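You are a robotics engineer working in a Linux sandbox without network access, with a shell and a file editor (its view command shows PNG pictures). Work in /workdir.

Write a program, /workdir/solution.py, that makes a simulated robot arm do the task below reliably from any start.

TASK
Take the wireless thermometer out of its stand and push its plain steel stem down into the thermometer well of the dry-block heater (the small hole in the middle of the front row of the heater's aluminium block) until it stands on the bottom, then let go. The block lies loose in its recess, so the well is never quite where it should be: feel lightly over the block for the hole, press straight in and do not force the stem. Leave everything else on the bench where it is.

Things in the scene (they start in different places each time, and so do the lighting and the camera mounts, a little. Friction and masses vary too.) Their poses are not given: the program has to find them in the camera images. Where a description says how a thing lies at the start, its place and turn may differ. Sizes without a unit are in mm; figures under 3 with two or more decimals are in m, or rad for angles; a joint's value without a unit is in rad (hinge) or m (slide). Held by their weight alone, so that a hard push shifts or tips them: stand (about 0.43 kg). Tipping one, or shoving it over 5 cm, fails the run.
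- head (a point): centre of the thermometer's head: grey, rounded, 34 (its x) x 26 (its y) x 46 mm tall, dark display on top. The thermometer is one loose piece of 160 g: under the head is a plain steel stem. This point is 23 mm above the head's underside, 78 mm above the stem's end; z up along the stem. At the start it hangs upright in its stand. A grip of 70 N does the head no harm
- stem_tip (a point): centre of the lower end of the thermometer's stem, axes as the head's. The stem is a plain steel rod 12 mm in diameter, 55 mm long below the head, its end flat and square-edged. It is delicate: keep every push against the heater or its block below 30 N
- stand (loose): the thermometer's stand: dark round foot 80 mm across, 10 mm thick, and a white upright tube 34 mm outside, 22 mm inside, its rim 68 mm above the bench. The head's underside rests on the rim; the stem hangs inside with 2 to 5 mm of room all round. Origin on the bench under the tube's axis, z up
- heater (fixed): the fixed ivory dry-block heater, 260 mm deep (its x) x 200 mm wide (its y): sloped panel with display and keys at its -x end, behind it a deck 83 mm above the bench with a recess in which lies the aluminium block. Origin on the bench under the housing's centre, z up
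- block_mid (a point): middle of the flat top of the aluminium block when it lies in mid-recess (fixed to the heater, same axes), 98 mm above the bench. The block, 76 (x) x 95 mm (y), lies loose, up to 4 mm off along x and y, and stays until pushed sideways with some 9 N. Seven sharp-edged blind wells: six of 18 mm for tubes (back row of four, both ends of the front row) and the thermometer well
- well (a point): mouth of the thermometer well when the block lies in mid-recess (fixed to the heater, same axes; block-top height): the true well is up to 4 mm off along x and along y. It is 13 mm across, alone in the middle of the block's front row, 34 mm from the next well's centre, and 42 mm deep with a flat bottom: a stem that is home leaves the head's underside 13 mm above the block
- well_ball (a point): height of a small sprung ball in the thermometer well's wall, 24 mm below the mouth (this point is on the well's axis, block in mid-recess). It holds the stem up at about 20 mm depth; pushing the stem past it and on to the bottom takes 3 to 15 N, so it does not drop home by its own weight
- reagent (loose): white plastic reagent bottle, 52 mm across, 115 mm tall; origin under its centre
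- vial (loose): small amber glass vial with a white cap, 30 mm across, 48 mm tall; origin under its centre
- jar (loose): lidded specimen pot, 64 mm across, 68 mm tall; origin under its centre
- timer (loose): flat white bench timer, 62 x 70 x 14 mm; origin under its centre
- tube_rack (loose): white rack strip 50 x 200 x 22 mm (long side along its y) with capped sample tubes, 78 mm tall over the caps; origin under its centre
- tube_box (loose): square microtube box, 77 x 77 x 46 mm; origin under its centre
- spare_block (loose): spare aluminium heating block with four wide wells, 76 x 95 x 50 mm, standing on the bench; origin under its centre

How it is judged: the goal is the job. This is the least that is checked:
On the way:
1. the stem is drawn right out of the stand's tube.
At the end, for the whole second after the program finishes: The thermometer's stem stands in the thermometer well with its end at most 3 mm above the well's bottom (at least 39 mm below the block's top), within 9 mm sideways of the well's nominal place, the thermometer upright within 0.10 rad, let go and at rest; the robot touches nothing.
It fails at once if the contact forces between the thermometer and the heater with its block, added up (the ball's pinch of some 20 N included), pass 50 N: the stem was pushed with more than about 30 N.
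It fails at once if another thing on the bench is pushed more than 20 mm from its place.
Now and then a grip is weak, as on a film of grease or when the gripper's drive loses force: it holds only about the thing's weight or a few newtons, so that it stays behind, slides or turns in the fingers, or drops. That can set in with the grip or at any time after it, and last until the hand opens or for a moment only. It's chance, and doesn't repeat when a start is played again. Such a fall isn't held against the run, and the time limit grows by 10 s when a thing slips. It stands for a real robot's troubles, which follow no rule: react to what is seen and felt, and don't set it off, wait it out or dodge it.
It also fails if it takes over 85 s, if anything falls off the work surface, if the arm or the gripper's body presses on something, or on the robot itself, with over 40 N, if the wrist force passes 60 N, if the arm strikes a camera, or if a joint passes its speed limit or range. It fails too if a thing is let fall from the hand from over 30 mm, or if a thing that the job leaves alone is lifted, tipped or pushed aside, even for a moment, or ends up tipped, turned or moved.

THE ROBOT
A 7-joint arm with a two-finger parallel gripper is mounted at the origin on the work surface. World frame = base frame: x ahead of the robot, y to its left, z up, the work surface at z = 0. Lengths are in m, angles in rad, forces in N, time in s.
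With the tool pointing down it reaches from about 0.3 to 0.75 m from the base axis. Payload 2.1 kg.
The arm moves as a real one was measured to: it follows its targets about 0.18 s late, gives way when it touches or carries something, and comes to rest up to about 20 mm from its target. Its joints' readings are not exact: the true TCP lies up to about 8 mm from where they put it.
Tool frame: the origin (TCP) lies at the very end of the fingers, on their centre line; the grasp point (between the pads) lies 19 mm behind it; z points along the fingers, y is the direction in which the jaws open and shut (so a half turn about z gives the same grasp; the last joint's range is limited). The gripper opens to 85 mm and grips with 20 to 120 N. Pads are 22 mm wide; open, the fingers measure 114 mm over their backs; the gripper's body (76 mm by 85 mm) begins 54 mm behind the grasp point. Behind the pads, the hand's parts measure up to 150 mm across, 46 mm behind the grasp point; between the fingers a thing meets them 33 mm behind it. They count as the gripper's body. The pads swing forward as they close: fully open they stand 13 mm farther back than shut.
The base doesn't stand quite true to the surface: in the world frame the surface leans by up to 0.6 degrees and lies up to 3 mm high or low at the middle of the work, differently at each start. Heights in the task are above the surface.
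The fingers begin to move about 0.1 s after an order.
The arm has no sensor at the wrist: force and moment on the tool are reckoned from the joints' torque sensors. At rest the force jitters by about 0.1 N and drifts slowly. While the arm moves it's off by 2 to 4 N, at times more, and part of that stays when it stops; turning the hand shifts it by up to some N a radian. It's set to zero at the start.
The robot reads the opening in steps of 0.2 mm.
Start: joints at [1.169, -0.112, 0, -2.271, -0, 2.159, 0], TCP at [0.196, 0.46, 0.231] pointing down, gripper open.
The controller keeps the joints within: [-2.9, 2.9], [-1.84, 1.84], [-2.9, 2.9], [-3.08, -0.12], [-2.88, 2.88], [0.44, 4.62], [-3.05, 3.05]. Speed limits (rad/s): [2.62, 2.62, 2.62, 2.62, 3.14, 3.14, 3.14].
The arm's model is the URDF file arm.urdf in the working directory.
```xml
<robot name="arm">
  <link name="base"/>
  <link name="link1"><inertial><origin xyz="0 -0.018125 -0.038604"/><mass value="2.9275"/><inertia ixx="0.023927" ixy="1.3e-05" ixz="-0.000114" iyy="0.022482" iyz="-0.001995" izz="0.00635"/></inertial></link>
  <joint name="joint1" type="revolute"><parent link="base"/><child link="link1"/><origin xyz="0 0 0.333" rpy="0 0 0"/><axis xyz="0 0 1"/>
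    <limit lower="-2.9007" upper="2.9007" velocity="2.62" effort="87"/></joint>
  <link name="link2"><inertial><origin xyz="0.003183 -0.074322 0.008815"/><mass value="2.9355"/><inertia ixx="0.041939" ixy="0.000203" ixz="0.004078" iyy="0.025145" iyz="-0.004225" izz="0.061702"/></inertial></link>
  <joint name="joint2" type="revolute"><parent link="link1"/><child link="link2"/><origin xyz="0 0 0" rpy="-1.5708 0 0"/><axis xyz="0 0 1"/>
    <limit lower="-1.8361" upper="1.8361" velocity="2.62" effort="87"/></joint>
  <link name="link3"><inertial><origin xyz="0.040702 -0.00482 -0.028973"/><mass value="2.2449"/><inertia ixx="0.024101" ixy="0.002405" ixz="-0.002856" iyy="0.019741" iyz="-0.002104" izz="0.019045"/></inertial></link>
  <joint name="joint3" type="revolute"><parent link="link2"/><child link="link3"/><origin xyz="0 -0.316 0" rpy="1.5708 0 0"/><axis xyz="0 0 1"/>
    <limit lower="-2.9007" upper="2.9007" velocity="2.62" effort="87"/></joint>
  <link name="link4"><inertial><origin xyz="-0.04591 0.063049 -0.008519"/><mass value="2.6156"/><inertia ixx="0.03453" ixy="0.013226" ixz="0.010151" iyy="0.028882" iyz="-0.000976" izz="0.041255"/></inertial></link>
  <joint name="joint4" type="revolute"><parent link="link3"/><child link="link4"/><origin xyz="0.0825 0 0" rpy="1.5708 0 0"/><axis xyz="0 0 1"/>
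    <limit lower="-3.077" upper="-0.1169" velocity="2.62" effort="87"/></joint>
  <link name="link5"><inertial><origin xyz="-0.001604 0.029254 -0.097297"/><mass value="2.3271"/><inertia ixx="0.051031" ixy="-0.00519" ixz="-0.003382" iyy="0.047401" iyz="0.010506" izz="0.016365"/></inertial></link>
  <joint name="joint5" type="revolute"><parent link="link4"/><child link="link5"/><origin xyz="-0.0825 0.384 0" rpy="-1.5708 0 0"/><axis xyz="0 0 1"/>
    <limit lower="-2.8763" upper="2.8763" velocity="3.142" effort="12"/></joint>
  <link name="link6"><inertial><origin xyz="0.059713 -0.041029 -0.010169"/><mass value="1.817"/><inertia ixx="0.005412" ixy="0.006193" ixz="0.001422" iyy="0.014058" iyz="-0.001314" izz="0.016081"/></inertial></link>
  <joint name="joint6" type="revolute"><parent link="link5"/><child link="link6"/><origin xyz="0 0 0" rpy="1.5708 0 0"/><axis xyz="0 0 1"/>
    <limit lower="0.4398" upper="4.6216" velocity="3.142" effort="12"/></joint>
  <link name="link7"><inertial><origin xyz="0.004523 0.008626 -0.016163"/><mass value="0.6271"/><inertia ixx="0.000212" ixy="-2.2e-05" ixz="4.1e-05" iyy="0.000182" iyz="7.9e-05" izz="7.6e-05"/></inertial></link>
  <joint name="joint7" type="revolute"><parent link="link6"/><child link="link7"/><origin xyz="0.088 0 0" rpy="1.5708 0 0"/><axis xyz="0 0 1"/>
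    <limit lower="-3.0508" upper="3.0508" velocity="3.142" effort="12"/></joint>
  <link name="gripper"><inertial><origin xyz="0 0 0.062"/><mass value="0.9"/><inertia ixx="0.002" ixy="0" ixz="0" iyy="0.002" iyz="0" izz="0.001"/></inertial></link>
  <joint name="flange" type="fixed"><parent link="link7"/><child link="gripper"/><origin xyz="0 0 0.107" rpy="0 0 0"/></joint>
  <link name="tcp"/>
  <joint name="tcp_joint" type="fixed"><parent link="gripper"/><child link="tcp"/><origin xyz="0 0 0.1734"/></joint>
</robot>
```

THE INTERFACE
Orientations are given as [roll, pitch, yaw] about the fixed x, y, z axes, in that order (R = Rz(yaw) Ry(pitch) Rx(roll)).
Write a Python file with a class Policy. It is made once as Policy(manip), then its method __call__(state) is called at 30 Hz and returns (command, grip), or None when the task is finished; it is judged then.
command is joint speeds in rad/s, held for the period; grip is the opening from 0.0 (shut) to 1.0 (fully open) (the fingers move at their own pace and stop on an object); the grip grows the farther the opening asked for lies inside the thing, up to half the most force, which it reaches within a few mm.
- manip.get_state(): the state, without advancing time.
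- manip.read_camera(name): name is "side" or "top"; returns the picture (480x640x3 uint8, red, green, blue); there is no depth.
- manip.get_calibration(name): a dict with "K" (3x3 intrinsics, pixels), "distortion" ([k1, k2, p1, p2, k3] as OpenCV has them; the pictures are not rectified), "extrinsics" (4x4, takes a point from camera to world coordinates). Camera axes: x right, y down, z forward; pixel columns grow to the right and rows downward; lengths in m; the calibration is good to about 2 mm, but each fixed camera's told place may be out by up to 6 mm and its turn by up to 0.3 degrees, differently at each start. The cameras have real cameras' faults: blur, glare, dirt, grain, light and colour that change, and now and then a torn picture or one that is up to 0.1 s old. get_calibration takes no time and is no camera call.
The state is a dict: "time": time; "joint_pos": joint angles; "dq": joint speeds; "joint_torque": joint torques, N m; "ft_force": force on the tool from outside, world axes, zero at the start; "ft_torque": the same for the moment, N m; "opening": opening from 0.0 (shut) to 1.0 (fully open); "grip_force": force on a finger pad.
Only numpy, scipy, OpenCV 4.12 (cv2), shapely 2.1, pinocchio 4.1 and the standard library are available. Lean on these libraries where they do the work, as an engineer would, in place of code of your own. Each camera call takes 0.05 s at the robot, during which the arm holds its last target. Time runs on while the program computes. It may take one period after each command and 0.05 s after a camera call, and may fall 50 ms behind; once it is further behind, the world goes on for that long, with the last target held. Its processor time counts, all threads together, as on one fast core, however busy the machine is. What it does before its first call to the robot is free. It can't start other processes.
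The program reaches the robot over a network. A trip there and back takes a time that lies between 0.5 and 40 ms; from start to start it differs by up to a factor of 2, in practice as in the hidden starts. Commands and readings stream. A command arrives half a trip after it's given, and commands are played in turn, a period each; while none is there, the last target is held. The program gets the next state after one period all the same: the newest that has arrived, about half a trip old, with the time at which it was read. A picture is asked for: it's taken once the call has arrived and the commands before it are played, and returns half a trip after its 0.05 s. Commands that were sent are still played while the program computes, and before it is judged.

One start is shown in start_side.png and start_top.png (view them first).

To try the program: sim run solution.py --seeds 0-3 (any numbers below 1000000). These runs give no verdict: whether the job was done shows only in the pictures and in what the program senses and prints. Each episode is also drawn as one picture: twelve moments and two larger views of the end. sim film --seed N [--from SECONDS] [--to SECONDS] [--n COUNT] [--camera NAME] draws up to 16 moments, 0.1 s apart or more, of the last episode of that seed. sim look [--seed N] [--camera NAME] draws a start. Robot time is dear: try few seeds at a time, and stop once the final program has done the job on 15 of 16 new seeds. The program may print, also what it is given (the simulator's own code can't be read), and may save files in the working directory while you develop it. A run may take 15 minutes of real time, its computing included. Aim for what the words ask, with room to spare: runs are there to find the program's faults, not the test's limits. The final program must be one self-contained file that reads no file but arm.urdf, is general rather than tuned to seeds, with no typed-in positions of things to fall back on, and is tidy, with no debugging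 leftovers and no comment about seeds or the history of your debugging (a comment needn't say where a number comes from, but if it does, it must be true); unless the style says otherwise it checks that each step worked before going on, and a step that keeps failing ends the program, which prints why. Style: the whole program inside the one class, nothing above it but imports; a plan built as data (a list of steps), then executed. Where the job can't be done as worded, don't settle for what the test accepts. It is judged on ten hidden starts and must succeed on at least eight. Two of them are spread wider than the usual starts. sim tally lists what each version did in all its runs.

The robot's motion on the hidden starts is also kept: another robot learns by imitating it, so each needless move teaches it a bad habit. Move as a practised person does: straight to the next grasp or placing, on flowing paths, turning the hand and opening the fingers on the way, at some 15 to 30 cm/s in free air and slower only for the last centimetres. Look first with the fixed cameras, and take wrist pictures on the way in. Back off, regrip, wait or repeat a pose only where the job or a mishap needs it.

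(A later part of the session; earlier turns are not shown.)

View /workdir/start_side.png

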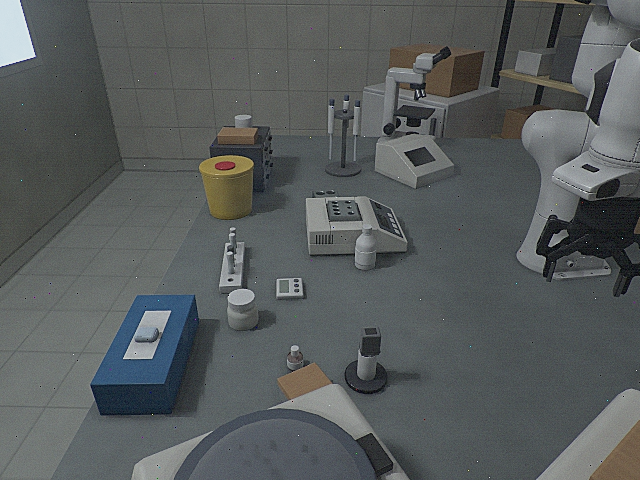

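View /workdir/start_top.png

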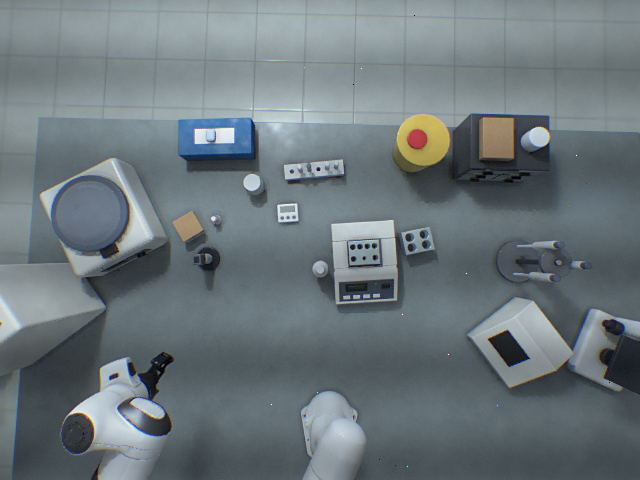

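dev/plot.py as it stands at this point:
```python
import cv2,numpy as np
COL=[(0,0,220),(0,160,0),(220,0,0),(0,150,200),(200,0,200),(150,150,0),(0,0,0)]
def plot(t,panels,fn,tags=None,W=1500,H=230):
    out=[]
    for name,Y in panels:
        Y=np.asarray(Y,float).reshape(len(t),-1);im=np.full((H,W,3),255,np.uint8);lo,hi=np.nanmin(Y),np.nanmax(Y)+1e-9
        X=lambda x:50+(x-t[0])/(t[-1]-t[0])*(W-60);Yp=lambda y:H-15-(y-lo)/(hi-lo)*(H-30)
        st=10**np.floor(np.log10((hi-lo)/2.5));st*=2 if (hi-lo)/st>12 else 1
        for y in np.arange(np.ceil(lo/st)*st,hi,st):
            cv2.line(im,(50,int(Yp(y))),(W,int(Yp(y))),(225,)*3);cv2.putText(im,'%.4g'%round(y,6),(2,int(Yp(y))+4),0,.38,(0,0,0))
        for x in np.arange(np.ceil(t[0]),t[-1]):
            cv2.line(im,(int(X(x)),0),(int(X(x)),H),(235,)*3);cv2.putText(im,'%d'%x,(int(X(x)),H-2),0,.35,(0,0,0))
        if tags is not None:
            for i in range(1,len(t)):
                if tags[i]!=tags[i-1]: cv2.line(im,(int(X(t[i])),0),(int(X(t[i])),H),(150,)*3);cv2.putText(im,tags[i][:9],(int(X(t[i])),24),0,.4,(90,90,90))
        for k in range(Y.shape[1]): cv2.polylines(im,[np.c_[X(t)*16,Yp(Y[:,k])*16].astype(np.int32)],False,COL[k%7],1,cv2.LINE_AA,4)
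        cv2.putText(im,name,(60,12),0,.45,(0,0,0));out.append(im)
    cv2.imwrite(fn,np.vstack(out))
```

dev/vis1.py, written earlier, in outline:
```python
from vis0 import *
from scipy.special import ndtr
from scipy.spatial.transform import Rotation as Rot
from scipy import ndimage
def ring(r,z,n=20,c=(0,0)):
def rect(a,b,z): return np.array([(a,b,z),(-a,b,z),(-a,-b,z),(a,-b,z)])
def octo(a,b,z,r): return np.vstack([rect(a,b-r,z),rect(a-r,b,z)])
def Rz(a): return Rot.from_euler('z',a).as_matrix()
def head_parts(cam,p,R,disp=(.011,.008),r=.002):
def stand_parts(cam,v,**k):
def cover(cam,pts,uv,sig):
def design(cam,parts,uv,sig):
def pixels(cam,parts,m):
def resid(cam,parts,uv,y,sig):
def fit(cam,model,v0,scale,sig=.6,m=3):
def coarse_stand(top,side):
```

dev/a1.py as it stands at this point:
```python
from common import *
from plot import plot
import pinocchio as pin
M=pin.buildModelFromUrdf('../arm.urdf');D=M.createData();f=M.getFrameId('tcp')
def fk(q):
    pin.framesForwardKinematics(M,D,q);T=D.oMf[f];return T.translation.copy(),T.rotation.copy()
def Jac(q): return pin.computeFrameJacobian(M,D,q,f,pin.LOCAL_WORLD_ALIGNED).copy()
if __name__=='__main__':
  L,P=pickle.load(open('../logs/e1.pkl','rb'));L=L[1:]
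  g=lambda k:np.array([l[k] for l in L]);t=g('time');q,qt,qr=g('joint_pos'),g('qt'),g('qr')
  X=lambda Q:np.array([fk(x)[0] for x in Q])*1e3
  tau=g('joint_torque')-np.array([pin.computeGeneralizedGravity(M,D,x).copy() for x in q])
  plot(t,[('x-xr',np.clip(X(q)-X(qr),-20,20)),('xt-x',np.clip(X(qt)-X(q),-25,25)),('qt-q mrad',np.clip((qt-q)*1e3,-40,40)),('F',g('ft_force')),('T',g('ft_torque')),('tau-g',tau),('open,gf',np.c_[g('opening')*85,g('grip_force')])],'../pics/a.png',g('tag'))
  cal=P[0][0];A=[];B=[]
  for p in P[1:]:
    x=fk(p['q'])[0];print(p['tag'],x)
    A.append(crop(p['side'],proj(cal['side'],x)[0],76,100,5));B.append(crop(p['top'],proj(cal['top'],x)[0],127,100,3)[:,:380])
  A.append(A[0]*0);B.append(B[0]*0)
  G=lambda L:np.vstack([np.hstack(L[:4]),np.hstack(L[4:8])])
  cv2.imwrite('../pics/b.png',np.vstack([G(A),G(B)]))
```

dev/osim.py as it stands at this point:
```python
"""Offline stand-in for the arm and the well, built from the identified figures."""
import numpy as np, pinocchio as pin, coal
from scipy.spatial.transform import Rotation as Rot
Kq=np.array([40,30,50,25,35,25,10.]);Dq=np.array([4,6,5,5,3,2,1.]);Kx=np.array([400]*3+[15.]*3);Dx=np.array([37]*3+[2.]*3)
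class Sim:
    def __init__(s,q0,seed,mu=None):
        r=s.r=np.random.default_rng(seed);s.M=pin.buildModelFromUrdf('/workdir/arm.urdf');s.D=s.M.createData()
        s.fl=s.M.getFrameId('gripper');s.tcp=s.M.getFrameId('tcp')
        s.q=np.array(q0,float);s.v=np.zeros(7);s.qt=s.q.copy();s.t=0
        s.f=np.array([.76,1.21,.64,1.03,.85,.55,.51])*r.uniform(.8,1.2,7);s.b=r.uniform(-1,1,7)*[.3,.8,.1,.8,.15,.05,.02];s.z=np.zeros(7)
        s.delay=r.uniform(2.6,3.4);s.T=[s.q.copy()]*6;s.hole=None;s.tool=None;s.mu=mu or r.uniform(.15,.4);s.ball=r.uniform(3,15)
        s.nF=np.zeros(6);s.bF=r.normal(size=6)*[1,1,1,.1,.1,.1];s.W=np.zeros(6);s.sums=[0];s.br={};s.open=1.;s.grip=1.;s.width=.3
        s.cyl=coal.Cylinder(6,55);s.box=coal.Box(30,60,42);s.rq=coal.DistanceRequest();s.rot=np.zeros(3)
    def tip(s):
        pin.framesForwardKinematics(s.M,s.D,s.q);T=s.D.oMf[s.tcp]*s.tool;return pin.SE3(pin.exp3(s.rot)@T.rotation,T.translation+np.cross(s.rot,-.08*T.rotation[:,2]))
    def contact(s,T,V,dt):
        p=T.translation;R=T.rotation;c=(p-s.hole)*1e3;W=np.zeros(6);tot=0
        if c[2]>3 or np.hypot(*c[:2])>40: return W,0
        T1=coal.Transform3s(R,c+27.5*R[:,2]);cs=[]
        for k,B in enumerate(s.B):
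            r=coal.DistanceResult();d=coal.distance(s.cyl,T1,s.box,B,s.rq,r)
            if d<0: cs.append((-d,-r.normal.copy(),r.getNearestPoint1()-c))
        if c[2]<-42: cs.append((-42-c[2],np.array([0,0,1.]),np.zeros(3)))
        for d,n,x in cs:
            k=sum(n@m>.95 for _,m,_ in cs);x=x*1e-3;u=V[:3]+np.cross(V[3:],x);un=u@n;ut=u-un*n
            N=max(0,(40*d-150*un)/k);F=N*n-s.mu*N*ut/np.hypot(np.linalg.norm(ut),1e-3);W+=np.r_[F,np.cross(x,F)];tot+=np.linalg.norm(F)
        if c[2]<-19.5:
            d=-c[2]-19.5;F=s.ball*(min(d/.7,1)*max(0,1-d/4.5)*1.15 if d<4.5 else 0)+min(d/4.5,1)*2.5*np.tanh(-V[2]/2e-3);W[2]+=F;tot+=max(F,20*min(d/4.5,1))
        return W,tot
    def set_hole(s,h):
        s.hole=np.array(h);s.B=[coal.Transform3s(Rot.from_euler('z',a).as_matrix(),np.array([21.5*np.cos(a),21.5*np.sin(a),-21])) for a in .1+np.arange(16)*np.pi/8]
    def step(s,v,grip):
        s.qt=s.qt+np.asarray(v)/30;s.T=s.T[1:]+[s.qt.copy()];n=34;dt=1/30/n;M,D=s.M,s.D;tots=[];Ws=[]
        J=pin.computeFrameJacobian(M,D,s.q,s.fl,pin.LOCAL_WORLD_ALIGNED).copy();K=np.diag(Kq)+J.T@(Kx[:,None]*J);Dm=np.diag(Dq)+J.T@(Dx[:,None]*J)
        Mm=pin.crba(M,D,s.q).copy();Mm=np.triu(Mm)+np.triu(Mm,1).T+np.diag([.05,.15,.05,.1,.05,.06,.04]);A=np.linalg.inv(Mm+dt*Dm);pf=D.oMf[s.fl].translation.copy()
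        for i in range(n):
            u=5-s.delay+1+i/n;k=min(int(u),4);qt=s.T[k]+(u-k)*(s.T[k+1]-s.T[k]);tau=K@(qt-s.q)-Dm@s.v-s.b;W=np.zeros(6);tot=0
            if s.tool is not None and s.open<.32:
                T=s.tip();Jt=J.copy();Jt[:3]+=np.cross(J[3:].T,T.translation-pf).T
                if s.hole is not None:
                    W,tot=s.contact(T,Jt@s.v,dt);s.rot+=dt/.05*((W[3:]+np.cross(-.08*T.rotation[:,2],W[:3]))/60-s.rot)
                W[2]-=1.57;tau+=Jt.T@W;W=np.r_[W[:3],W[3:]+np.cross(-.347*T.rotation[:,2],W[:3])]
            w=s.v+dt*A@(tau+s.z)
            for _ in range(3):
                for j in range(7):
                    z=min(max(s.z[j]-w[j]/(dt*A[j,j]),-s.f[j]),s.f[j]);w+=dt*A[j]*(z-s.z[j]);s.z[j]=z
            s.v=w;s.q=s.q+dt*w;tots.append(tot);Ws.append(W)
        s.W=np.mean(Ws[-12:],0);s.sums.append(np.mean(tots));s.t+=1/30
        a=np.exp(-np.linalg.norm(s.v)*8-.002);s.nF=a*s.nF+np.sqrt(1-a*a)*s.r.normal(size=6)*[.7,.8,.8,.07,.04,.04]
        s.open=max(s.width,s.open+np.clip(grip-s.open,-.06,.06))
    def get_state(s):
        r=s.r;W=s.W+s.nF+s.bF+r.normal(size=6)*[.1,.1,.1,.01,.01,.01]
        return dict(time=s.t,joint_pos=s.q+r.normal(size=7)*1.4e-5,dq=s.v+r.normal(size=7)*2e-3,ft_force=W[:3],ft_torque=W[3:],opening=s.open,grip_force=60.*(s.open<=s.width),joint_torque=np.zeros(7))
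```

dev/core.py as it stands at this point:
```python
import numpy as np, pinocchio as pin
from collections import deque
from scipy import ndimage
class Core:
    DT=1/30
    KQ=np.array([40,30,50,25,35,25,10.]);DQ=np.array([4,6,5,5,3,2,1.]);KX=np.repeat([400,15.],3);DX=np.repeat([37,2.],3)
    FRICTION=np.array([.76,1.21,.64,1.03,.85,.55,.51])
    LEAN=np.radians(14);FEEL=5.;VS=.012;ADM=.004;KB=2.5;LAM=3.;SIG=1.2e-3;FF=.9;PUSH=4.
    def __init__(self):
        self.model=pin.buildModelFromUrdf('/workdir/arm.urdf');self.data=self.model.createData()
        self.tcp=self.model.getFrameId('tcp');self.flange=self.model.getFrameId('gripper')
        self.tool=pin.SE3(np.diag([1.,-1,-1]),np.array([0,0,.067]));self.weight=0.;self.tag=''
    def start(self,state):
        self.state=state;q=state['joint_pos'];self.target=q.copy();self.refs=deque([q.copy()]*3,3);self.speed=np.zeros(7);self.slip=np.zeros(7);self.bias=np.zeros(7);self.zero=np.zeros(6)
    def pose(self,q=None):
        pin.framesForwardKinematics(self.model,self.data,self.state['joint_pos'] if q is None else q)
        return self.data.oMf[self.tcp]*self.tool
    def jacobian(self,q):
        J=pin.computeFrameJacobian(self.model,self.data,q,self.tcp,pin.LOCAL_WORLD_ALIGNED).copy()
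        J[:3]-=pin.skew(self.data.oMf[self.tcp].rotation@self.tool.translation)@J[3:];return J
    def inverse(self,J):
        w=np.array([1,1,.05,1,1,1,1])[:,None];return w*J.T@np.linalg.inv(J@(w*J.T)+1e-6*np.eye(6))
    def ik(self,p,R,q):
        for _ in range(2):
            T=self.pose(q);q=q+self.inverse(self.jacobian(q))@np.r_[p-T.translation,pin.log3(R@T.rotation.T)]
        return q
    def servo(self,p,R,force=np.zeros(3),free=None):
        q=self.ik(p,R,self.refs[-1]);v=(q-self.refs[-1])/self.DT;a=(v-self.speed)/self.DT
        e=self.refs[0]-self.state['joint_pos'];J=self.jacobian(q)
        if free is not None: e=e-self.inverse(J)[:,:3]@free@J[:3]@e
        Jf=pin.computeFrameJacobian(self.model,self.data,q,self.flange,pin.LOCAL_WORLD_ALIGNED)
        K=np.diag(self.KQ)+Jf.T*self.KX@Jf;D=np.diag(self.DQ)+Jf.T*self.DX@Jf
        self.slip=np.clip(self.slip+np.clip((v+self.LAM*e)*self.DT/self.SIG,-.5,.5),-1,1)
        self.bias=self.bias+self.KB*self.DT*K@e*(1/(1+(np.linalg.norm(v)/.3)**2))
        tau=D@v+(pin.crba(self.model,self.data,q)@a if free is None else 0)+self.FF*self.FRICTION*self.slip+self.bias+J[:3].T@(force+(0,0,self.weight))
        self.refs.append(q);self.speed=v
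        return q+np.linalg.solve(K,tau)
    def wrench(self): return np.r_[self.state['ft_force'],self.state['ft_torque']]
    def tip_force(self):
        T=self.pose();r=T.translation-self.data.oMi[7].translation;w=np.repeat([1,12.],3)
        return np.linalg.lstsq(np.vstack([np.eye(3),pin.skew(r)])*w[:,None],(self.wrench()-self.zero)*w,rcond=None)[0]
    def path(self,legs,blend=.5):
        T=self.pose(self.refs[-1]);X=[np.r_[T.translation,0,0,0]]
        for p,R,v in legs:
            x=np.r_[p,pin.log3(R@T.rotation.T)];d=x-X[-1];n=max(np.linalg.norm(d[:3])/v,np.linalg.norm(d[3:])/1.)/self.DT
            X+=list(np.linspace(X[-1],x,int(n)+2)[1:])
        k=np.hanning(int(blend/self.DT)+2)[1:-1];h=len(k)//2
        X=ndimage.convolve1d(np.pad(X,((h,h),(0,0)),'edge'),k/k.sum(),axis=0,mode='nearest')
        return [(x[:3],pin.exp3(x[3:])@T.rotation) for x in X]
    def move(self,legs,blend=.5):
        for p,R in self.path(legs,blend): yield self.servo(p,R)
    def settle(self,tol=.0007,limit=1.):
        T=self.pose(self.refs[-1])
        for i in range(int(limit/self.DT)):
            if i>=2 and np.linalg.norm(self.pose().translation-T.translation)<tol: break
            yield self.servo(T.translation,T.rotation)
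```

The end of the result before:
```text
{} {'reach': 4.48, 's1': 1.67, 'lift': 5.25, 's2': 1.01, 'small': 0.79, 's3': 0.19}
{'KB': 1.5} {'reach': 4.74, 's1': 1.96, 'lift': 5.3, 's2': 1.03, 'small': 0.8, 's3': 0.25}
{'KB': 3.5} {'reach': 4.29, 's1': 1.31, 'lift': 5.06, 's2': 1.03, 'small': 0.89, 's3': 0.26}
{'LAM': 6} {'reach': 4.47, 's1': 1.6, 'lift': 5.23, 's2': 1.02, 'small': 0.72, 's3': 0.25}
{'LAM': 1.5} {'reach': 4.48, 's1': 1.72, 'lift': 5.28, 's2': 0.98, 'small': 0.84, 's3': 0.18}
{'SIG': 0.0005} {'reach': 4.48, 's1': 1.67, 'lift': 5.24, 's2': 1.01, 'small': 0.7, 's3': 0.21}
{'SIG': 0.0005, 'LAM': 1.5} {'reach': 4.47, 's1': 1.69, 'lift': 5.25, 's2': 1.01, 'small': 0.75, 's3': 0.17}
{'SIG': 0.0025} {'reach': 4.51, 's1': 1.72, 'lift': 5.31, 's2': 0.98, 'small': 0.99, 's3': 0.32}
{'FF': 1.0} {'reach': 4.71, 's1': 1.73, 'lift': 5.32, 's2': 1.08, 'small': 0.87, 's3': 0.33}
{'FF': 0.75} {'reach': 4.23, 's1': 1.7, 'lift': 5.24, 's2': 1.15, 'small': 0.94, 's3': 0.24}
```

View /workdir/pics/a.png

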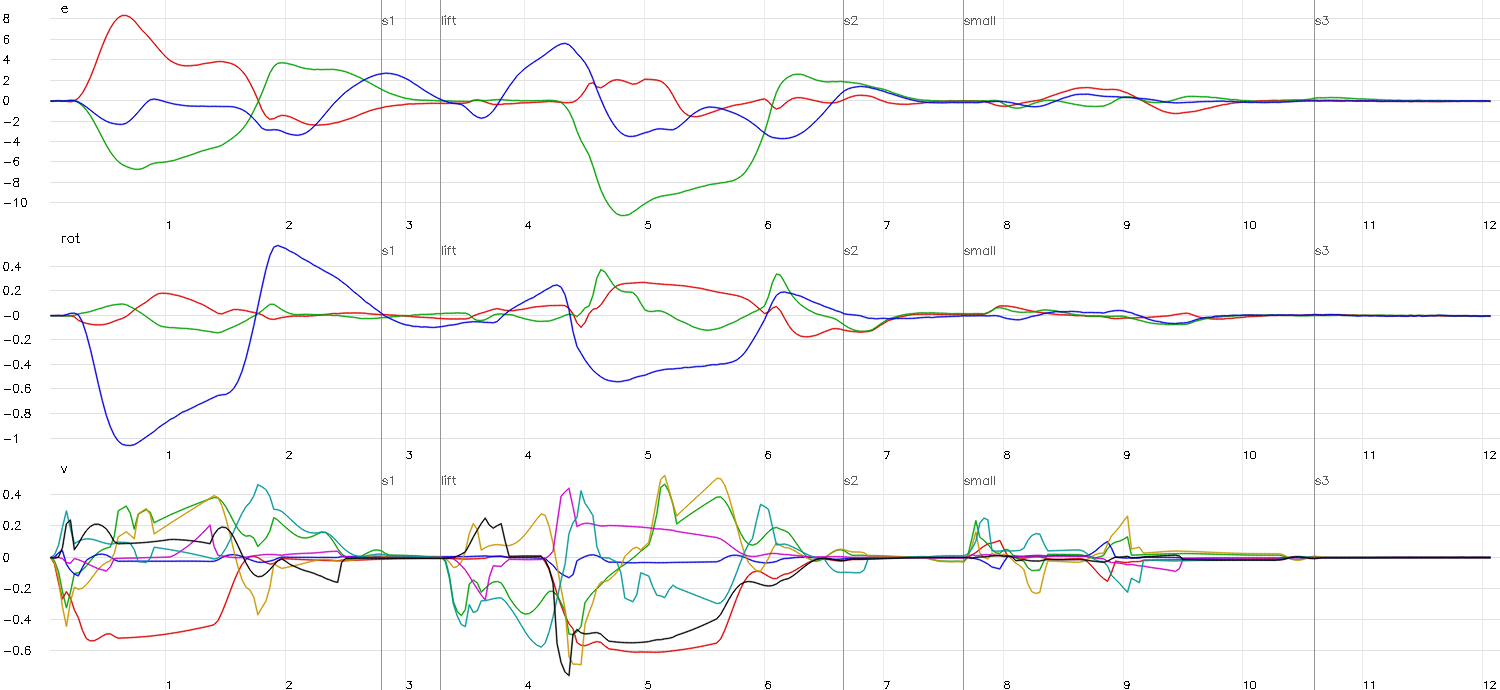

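```bash
cd /workdir/dev; sed -i 's/u=5-s.delay+1+i\/n/u=5-s.delay+i\/n/' osim.py; cat > t2.py <<'E'
from osim import *;from core import Core;from plot import plot
import sys
from multiprocessing import Pool
class C2(Core):
    SIG=.7e-3;LAM=3.;DIP=.0003;LF=.7;TOUCH=.02;HOLD=5.
    def feel(self,p,R,ahead):
        up=np.array([0,0,1.]);side=np.cross(up,ahead);Z=np.outer(up,up)
        self.tag='touch';hist=[];p=p.copy()
        for i in range(90):
            p[2]-=self.TOUCH*self.DT*min(1,(i+1)/4);hist.append(self.wrench())
            if i<6: self.zero=np.mean(hist,0)
            elif self.tip_force()[2]>3: break
            else: self.zero=np.mean(hist[:-3],0)
            yield self.servo(p,R)
        self.tag='slide';p[2]=self.pose().translation[2];top=p[2];F=np.zeros(3);go=0;self.refs[-1]=self.ik(p,R,self.refs[-1]);dip=0
        while go<.03:
            x=self.pose().translation;F+=.5*(self.tip_force()-F);top=max(top,x[2]);dip=top-x[2]
            if dip>.003: self.top=top;return True
            v=self.VS*np.clip((self.PUSH+F@ahead)/1.5,-.5,1);p+=ahead*v*self.DT;go+=max(v,.003)*self.DT
            p[2]+=np.clip(6*(x[2]-p[2]),-.01,.01)*self.DT;f=-self.FEEL*up-ahead*np.clip(F@ahead,-self.PUSH,0)*self.LF
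            if dip>self.DIP: p+=side*(F@side)*self.ADM*self.DT;self.tag='dip'
            yield self.servo(p,R,f,Z)
        return False
    def press(self):
        up=np.array([0,0,1.]);Z=np.outer(up,up);T=self.pose(self.refs[-1]);p=T.translation.copy();F=np.zeros(3);self.tag='upright'
        for _,R in self.path([(p,np.eye(3),1)],.5):
            x=self.pose().translation;F+=.5*(self.tip_force()-F)
            p[:2]+=(F[:2]*.002+3*(x-p)[:2])*self.DT;p[2]+=np.clip(6*(x[2]-p[2]),-.02,.01)*self.DT
            yield self.servo(p,R,-self.HOLD*up,Z)
        self.tag='press';push=3.;still=0;xp=x
        for i in range(200):
            x=self.pose().translation;F+=.5*(self.tip_force()-F);depth=self.top-.0015-x[2]
            p[:2]+=(F[:2]*.002+3*(x-p)[:2])*self.DT
            p[2]=max(p[2]-.025*self.DT,x[2]-.006);lag=x[2]-p[2]
            push=np.clip(push+np.clip((lag-.004)*8e3,-90,16)*self.DT,0,20 if F[2]<18 else push)
            still=still+1 if xp[2]-x[2]<1e-4 else 0;xp=x
            if depth>.04 and still>4: return True
            yield self.servo(p,R,-push*up,Z)
def run(seed,ex,ey,mu=None,**kw):
    r=np.random.default_rng(seed+99);w=np.array([r.uniform(.45,.62),r.uniform(-.28,-.05),.098]);C=C2();C.__dict__.update(kw);C.weight=1.57
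    L=Rot.from_euler('x',C.LEAN).as_matrix();q=np.array([-.3,.1,0,-2.2,0,2.3,-.3]);C.state={'joint_pos':q}
    for _ in range(5): q=C.ik(w+(0,.1,.06),L,q)
    S=Sim(q,seed,mu);S.open=.3;S.tool=C.tool*pin.SE3(pin.exp3(r.normal(size=3)*.009),np.zeros(3));S.set_hole(w+(ex,ey,0));C.start(S.get_state());C.bias=S.b*.8;res=[0,0,0]
    def prog():
        C.tag='come';yield from C.move([(w+(0,.02,.035),L,.25),(w+(0,.01,.02),L,.08)]);yield from C.settle()
        p=w+(0,.009,.012);yield from C.move([(p,L,.03)],.3);res[2]=S.t
        res[0]=yield from C.feel(p,L,np.array([0,-1.,0]))
        if res[0]: res[1]=yield from C.press()
    log=[]
    for q in prog():
        v=np.clip((q-C.target)*30,-2,2);C.target=C.target+v/30;S.step(v,0);C.state=S.get_state();T=S.tip()
        log.append((S.t,*(T.translation-S.hole)*1e3,*pin.log3(T.rotation)*57.3,*(S.W[:3]+(0,0,1.57)),S.sums[-1],*v,C.tag))
    A=np.array([l[:-1] for l in log]);return A,np.array([l[-1] for l in log]),(bool(res[0]),A[-1,3]<-41,A[:,10].max(),A[:,9].max(),S.t-res[2])
def job(a): return run(*a[:3],**a[3])[2]
def show(A,tags): plot(A[:,0],[('xy',A[:,1:3].clip(-3,12)),('z',A[:,3].clip(-50,5)),('z',A[:,3].clip(-3,3)),('rot',A[:,4:7]),('F',A[:,7:11]),('v',A[:,11:])],'../pics/a.png',tags)
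def sweep(kws,E=(0,1.5,2.5,3.5),n=8):
    with Pool(4) as P:
        for kw in kws:
            print(kw)
            for e in E:
                R=np.array(P.map(job,[(s,e*1e-3*(-1)**s,(s%4-1.5)*.003,kw) for s in range(n)]),float);print('  ',e,R[:,:2].mean(0).round(2),'sum',R[:,2].round(0),'Fz',R[:,3].max().round(0),'t',R[:,4].mean().round(1))
if __name__=='__main__':
    A,tags,r=run(1,.0015,0);show(A,tags);print(r);sweep([{}])
E
time OMP_NUM_THREADS=1 python3 t2.py
```

View /workdir/pics/a.png

```text
(True, np.True_, np.float64(28.310206814806232), np.float64(10.870500552789936), 3.666666666666655)
{}
   0 [1.   0.88] sum [61. 29. 70. 56. 71. 23. 30. 71.] Fz 64.0 t 4.5
   1.5 [1.   0.88] sum [70. 31. 83. 54. 85. 27. 27. 80.] Fz 51.0 t 4.5
   2.5 [1.   0.88] sum [68. 35. 69. 57. 76. 29. 25. 68.] Fz 67.0 t 4.5
   3.5 [0.88 0.75] sum [68. 36. 74. 63. 82. 23. 26. 11.] Fz 54.0 t 4.9

real	0m33.305s
user	1m21.911s
sys	0m0.580s
```

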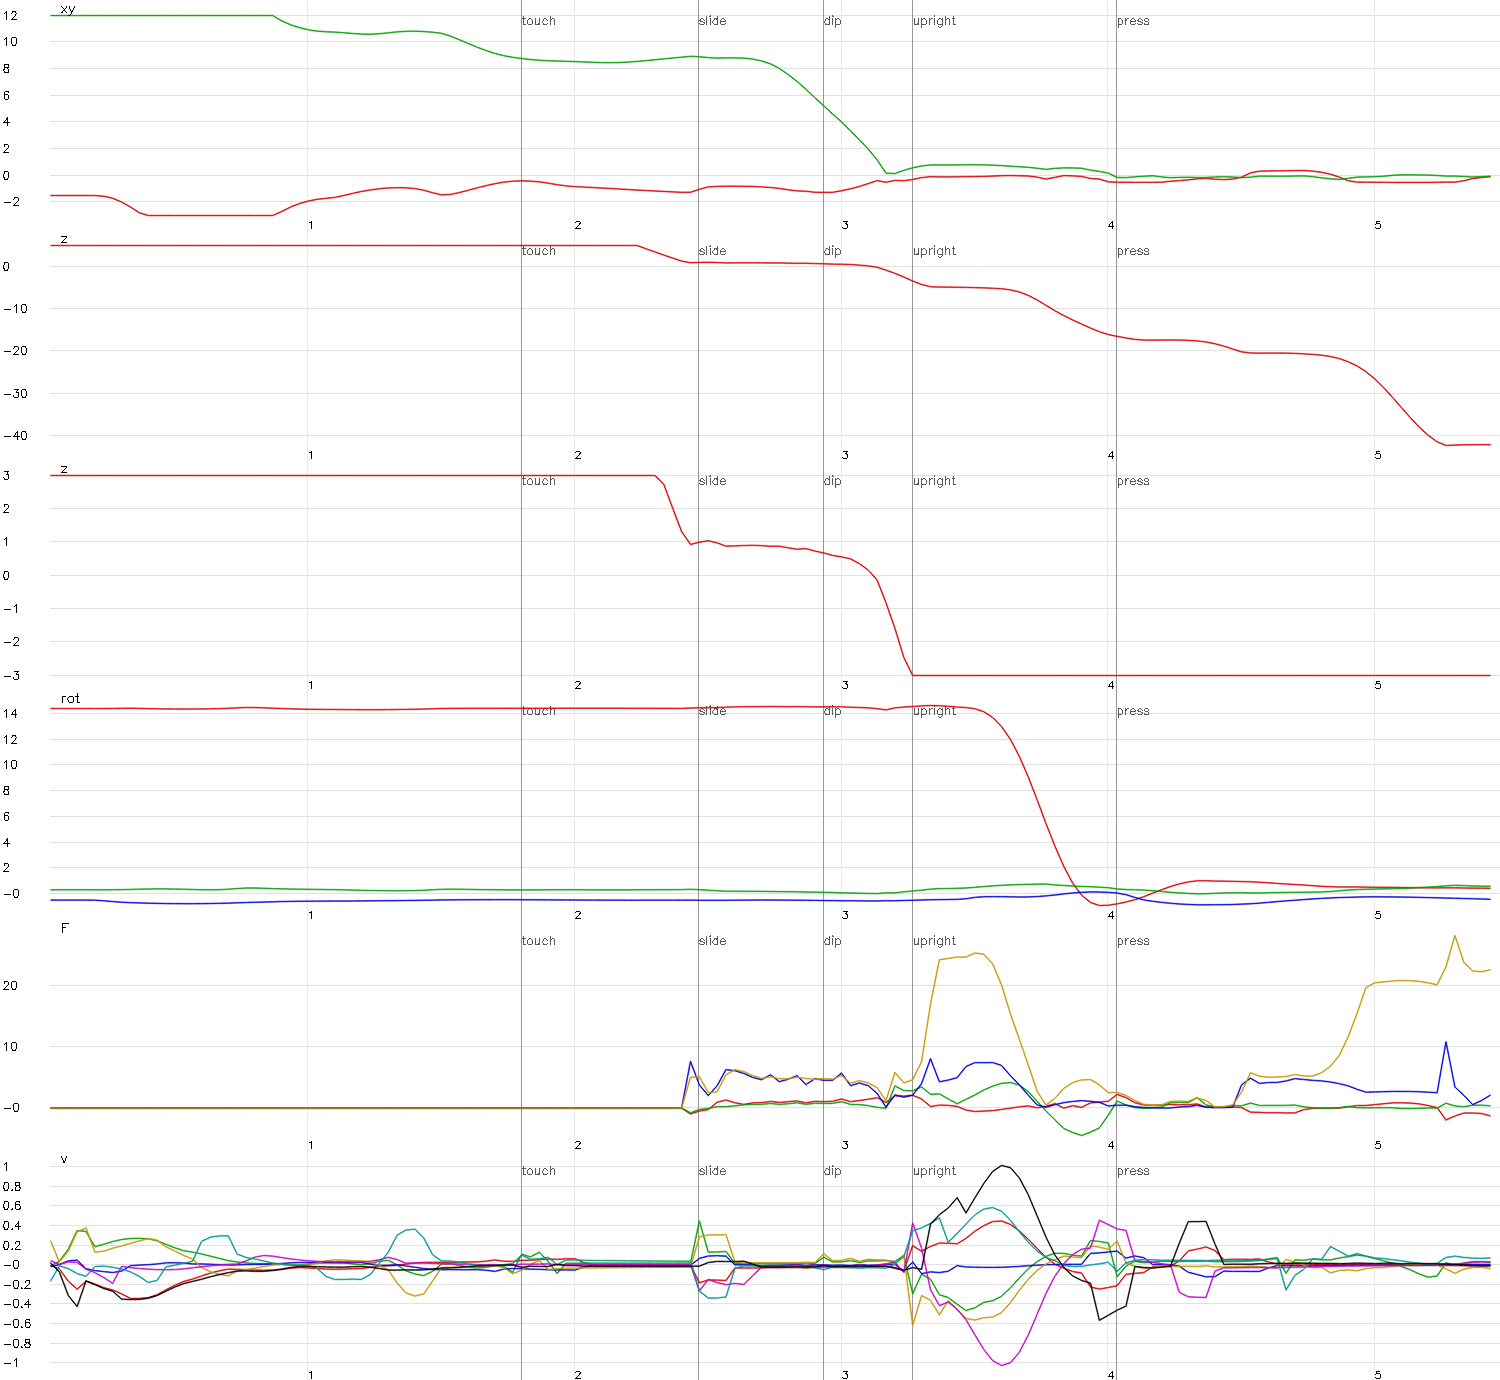

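```bash
cd /workdir/dev; python3 - <<'E'
s=open('t2.py').read()
a=s.index("    def press");b=s.index("def run(")
s=s[:a]+'''    UP=1.1;VP=.028;LEAD=.004;RAMP=14.;BR=150.;AD2=.0015;FO=2.
    def press(self):
        up=np.array([0,0,1.]);Z=np.outer(up,up);T=self.pose(self.refs[-1]);p=T.translation.copy();F=np.zeros(3);self.tag='upright'
        for _,R in self.path([(p,np.eye(3),1)],self.UP-.25):
            x=self.pose().translation;F+=.5*(self.tip_force()-F)
            p[:2]+=(F[:2]*self.AD2+self.FO*(x-p)[:2])*self.DT;p[2]+=np.clip(6*(x[2]-p[2]),-.015,0)*self.DT
            yield self.servo(p,R,-self.HOLD*up,Z)
        self.tag='press';push=self.HOLD;still=0;xp=x
        for i in range(200):
            x=self.pose().translation;F+=.5*(self.tip_force()-F);depth=self.top-.001-x[2];v=(xp[2]-x[2])/self.DT;xp=x
            p[:2]+=(F[:2]*self.AD2+self.FO*(x-p)[:2])*self.DT
            p[2]=min(p[2],max(p[2]-(self.VP if depth<.036 else .015)*self.DT,x[2]-self.LEAD))
            if v<.01 and F[2]<18: push=min(push+self.RAMP*self.DT,20)
            elif v>.015: push=min(push,max(self.tip_force()[2]-1,0))
            still=still+1 if v<.003 else 0
            if depth>.04 and still>5: return True
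            yield self.servo(p,R,-(push-self.BR*max(v-self.VP,0))*up,Z)
'''+s[b:]
s=s.replace("HOLD=5.","HOLD=2.").replace("run(1,.0015,0);show","run(2,.0015,0);show")
open('t2.py','w').write(s)
s=open('core.py').read().replace("(pin.crba(self.model,self.data,q)@a if free is None else 0)","pin.crba(self.model,self.data,q)@self.accel").replace("a=(v-self.speed)/self.DT","self.accel+=.5*((v-self.speed)/self.DT-self.accel)").replace("self.slip=np.zeros(7);","self.slip=np.zeros(7);self.accel=np.zeros(7);")
open('core.py','w').write(s)
s=open('t2.py').read().replace("self.refs[-1]=self.ik(p,R,self.refs[-1]);","self.refs[-1]=self.ik(p,R,self.refs[-1]);self.speed*=0;");open('t2.py','w').write(s)
E
time OMP_NUM_THREADS=1 python3 t2.py
```

View /workdir/pics/a.png

```text
(True, np.True_, np.float64(33.869175886171035), np.float64(15.765330361811271), 5.099999999999983)
{}
   0 [1. 1.] sum [32. 32. 31. 33. 29. 33. 33. 32.] Fz 15.0 t 5.0
   1.5 [1. 1.] sum [33. 31. 32. 30. 24. 30. 33. 32.] Fz 15.0 t 4.9
   2.5 [1. 1.] sum [32. 30. 33. 32. 29. 32. 37. 31.] Fz 15.0 t 5.0
   3.5 [0.88 0.88] sum [31. 31. 32. 28. 28. 30. 37. 10.] Fz 14.0 t 5.5

real	0m23.356s
user	1m16.357s
sys	0m0.299s
```

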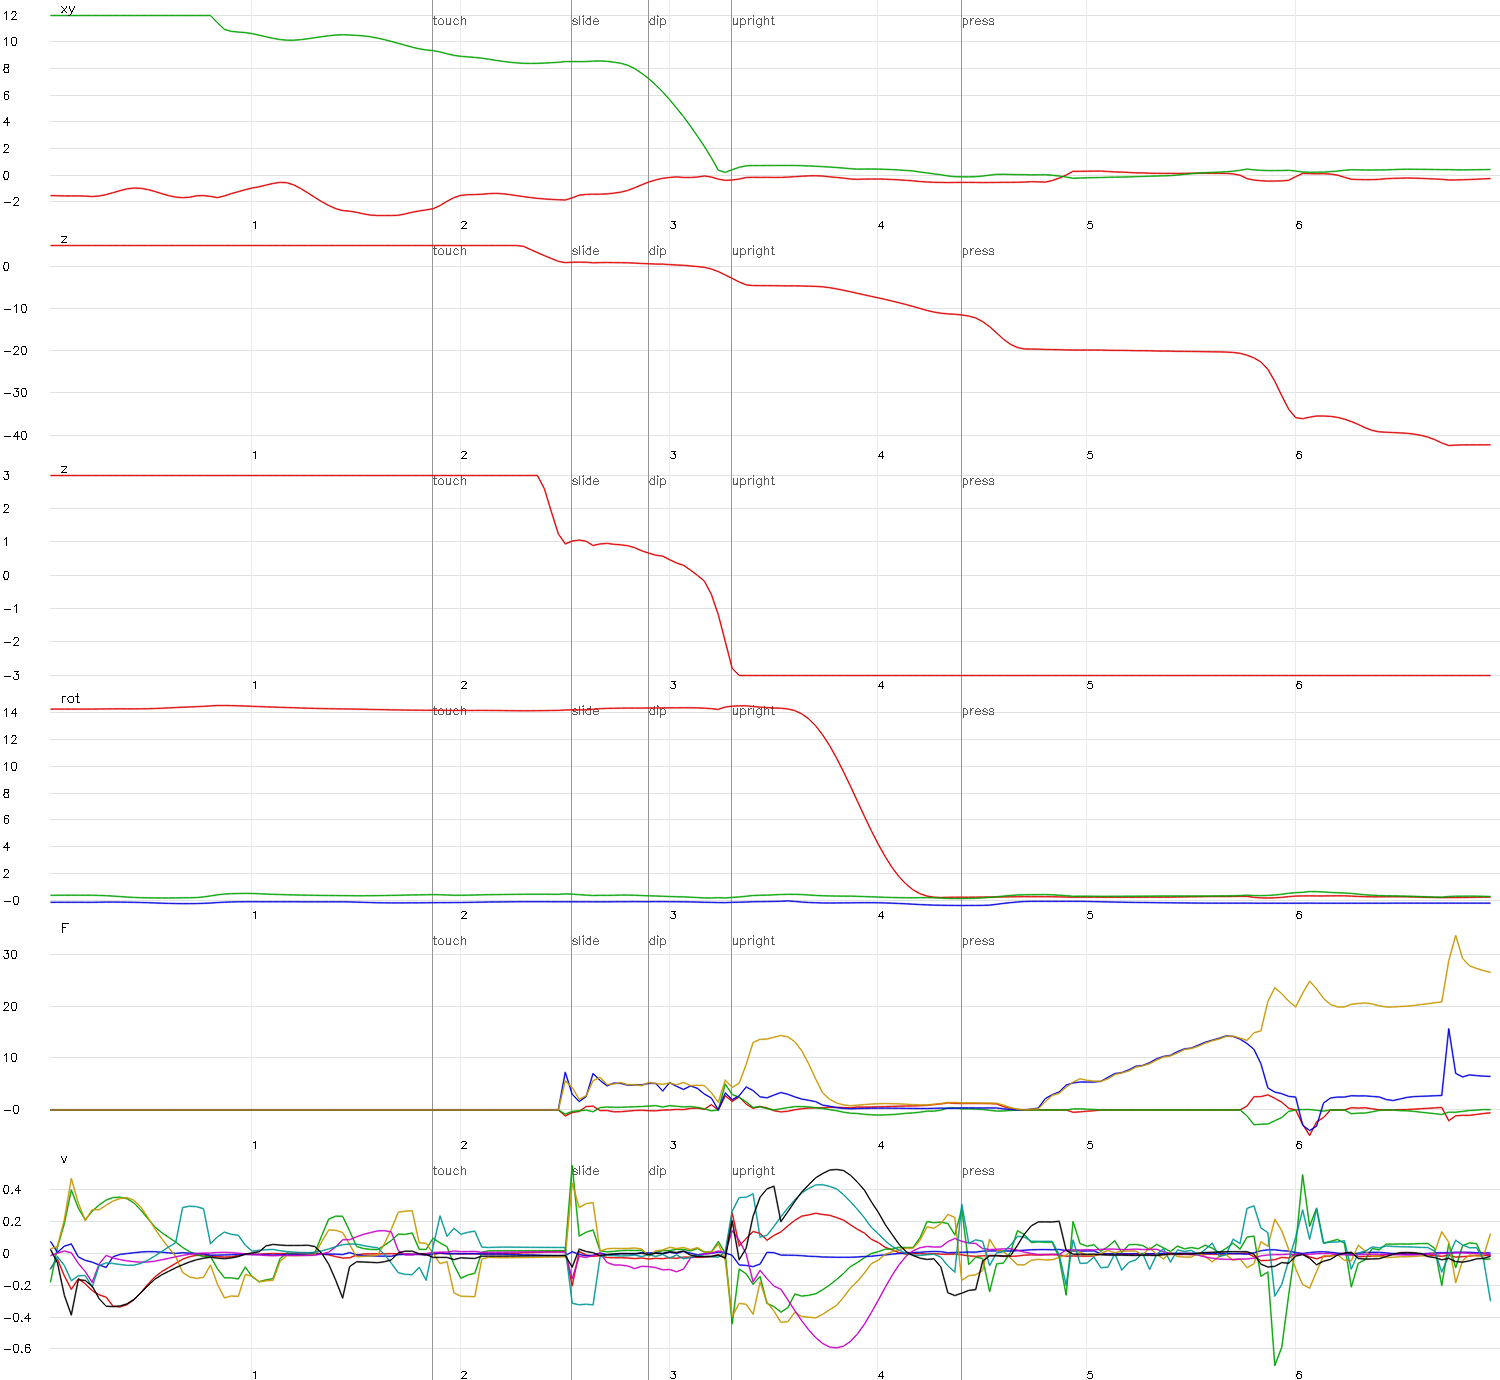

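```bash
cd /workdir/dev; cat > vis2.py <<'E'
from vis1 import *
import vis1
def prep(c,s): c.g=cv2.GaussianBlur(c.im@np.float32([.3,.5,.2]),(0,0),s)
def fit2(cams,model,v0,scale,sig=.85,m=3,region=None,prior=None,fs=.15,nfev=12):
    P=[]
    for c in cams:
        uv=pixels(c,region or model(c,v0),m);y=c.g[uv[:,1],uv[:,0]].astype(float);P.append((c,uv,(y-y.mean())/y.std()))
    f=lambda d:np.concatenate([resid(c,model(c,v0+d*scale),uv,y,sig) for c,uv,y in P]+([prior(v0+d*scale)] if prior else []))
    r=least_squares(f,np.zeros(len(v0)),loss='soft_l1',f_scale=fs,max_nfev=nfev,xtol=1e-2,ftol=1e-3)
    return v0+r.x*scale,np.sqrt(np.mean(r.fun**2))
def cb(c):
    res=.003;g=c.plan(np.log(c.g.clip(0)+10),.098,.25,-.6,res,200,400)
    k=np.arange(-14,15)*res;G=np.stack(np.meshgrid(k,k,indexing='ij'),-1);best=[]
    for a in np.radians(np.arange(-180,180,6)):
        L=G@R2(a);d=np.min(np.linalg.norm(L[:,:,None]-HOLES[:,:2],axis=-1)-HOLES[:,2],-1)
        t=np.clip(d/res*.5,-.5,.5);m=((abs(L[...,0])<.034)&(abs(L[...,1])<.045));t=((t-t[m].mean())*m).astype(np.float32)
        r=cv2.matchTemplate(g,t,cv2.TM_CCOEFF_NORMED)
        _,v,_,(j,i)=cv2.minMaxLoc(r);best.append((v,.25+(i+14)*res,-.6+(j+14)*res,a))
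    return sorted(best)[::-1]
def holes(v,H=HOLES): return [ring(r,.098,12,(x,y))@Rz(v[2]).T+(v[0],v[1],0) for x,y,r in H]
def blk(v,a=.038,b=.0475,z=.098): return rect(a,b,z)@Rz(v[2]).T+(v[0],v[1],0)
def block_side(v,yaw):
    w=(v[0],v[1],yaw);return [rect(.0425,.052,.083)@Rz(yaw).T+(v[0]+v[2],v[1]+v[3],0),np.vstack([blk(w),blk(w,z=.083)]),blk(w)]+holes(w)
if __name__=='__main__':
    A=[];B=[];HH=[]
    for d in load():
        top=Cam(d['top_cal'],d['top']);side=Cam(d['side_cal'],d['side']);prep(top,.5);prep(side,.7);t=time.time()
        b=cb(top);o=[x for x in b if abs(x[3]-b[0][3])>.3][0];print(np.array(b[0]),np.array(o),time.time()-t)
        v0=np.array(b[0][1:]);v,e=fit2([top],lambda c,v:holes(v),v0,np.array([1e-3,1e-3,.03]),.85,0,[blk(v0,.033,.045)]);print('  top',v,e,time.time()-t)
        h,e=fit2([top],lambda c,h:holes(v,[(h[0],y*h[2],h[3]) for y in(-1,-1/3,1/3,1)]+[(h[1],y*h[2],h[3]) for y in(-1,1)]+[(h[4],0,.0065)]),np.array([.018,-.019,.034,.009,-.019]),1e-3,.85,0,[blk(v0,.033,.045)]);HH.append(h*1e3)
        t=time.time();w,e=fit2([side],lambda c,w:block_side(w,v[2]),np.r_[v[:2],0,0],1e-3,1.6,4,prior=lambda w:w[2:]/.01)
        w,e=fit2([side],lambda c,w:block_side(w,v[2]),w,1e-3,.85,3,prior=lambda w:w[2:]/.01);print('  side',(w-np.r_[v[:2],0,0])*1e3,e,time.time()-t)
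        A.append(draw(top,holes(v)+[blk(v)],46,40,8));B.append(draw(side,block_side(w,v[2]),46,34,8))
    print(np.array(HH),np.mean(HH,0))
    g=lambda L:np.vstack([np.hstack(L[:4]),np.hstack(L[4:8])])
    cv2.imwrite('../pics/a.png',np.vstack([g(A),g(B)]))
E
OMP_NUM_THREADS=1 python3 vis2.py
```

View /workdir/pics/a.png

```text
[ 0.7535  0.625  -0.123   0.3142] [ 0.5438  0.385  -0.498  -2.5133] 0.10365843772888184
  top [ 0.6248 -0.1235  0.2744] 0.34630336688270963 0.15138745307922363
  side [ 4.25   -3.6507 -2.7716 -8.1493] 0.30158397195280495 0.21695971488952637
[ 0.7496  0.613  -0.264  -0.3142] [ 0.546   0.775   0.018  -2.9322] 0.07500410079956055
  top [ 0.6119 -0.265  -0.2904] 0.3599900025586146 0.10715270042419434
  side [-6.293  12.9095 -5.9088 -8.0405] 0.442386476286624 0.1541757583618164
[ 0.7718  0.535  -0.252   0.1047] [ 0.5412  0.787   0.105  -0.2094] 0.06942582130432129
  top [ 0.5339 -0.2513  0.0501] 0.38189587438510647 0.09670782089233398
  side [-3.0037  4.0209 -1.5704 -6.5561] 0.5084874006464859 0.13139653205871582
[ 0.7553  0.49   -0.255  -0.2094] [ 0.5451  0.775   0.075  -2.8274] 0.06851840019226074
  top [ 0.4899 -0.2565 -0.2409] 0.3681952762676148 0.09037399291992188
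  side [-9.4943  3.3415 10.6806 13.9096] 0.605203094619867 0.19381403923034668
[ 0.7088  0.523  -0.198  -0.1047] [ 0.5099  0.796  -0.045   1.0472] 0.0847330093383789
  top [ 0.5235 -0.1984 -0.1355] 0.32374218893689377 0.11061429977416992
  side [ 2.64    9.4202 -4.0364 -8.6947] 0.46384430746333816 0.14978861808776855
[ 0.7724  0.544  -0.138  -0.2094] [ 0.4793  0.508  -0.033   1.3614] 0.0710761547088623
  top [ 0.5448 -0.138  -0.2568] 0.2647617312820663 0.09464573860168457
  side [ 7.938   4.5393 -6.0793 -1.3935] 0.40944709833565435 0.12239408493041992
[ 0.8077  0.508  -0.087  -0.1047] [ 0.5457  0.544  -0.09    3.0369] 0.06897616386413574
  top [ 0.509  -0.0858 -0.0705] 0.28942904494232324 0.09676837921142578
  side [-0.9564 -2.377  -3.6762 -1.8241] 0.4209031104117112 0.1219022274017334
[ 0.7948  0.586  -0.069  -0.2094] [ 0.5568  0.619  -0.075   2.9322] 0.07668328285217285
  top [ 0.5851 -0.0684 -0.1609] 0.37817438452045177 0.10395336151123047
  side [ 5.0077  2.9374 -7.99   -5.4226] 0.33484047187899085 0.13396215438842773
[[ 17.8097 -18.9458  33.8928   7.5988 -19.1957]
 [ 17.9635 -19.1015  34.0888   8.3424 -18.89  ]
 [ 17.9907 -19.0262  34.093    8.0782 -19.0797]
 [ 17.7803 -19.      34.2247   8.2992 -18.9454]
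 [ 17.7522 -18.9584  33.8949   7.7931 -18.7989]
 [ 17.9164 -19.2356  33.9662   7.998  -18.903 ]
 [ 17.857  -18.6535  33.8847   7.5631 -18.7477]
 [ 17.6303 -19.2213  33.662    7.379  -19.3901]] [ 17.8375 -19.0178  33.9634   7.8815 -18.9938]
```

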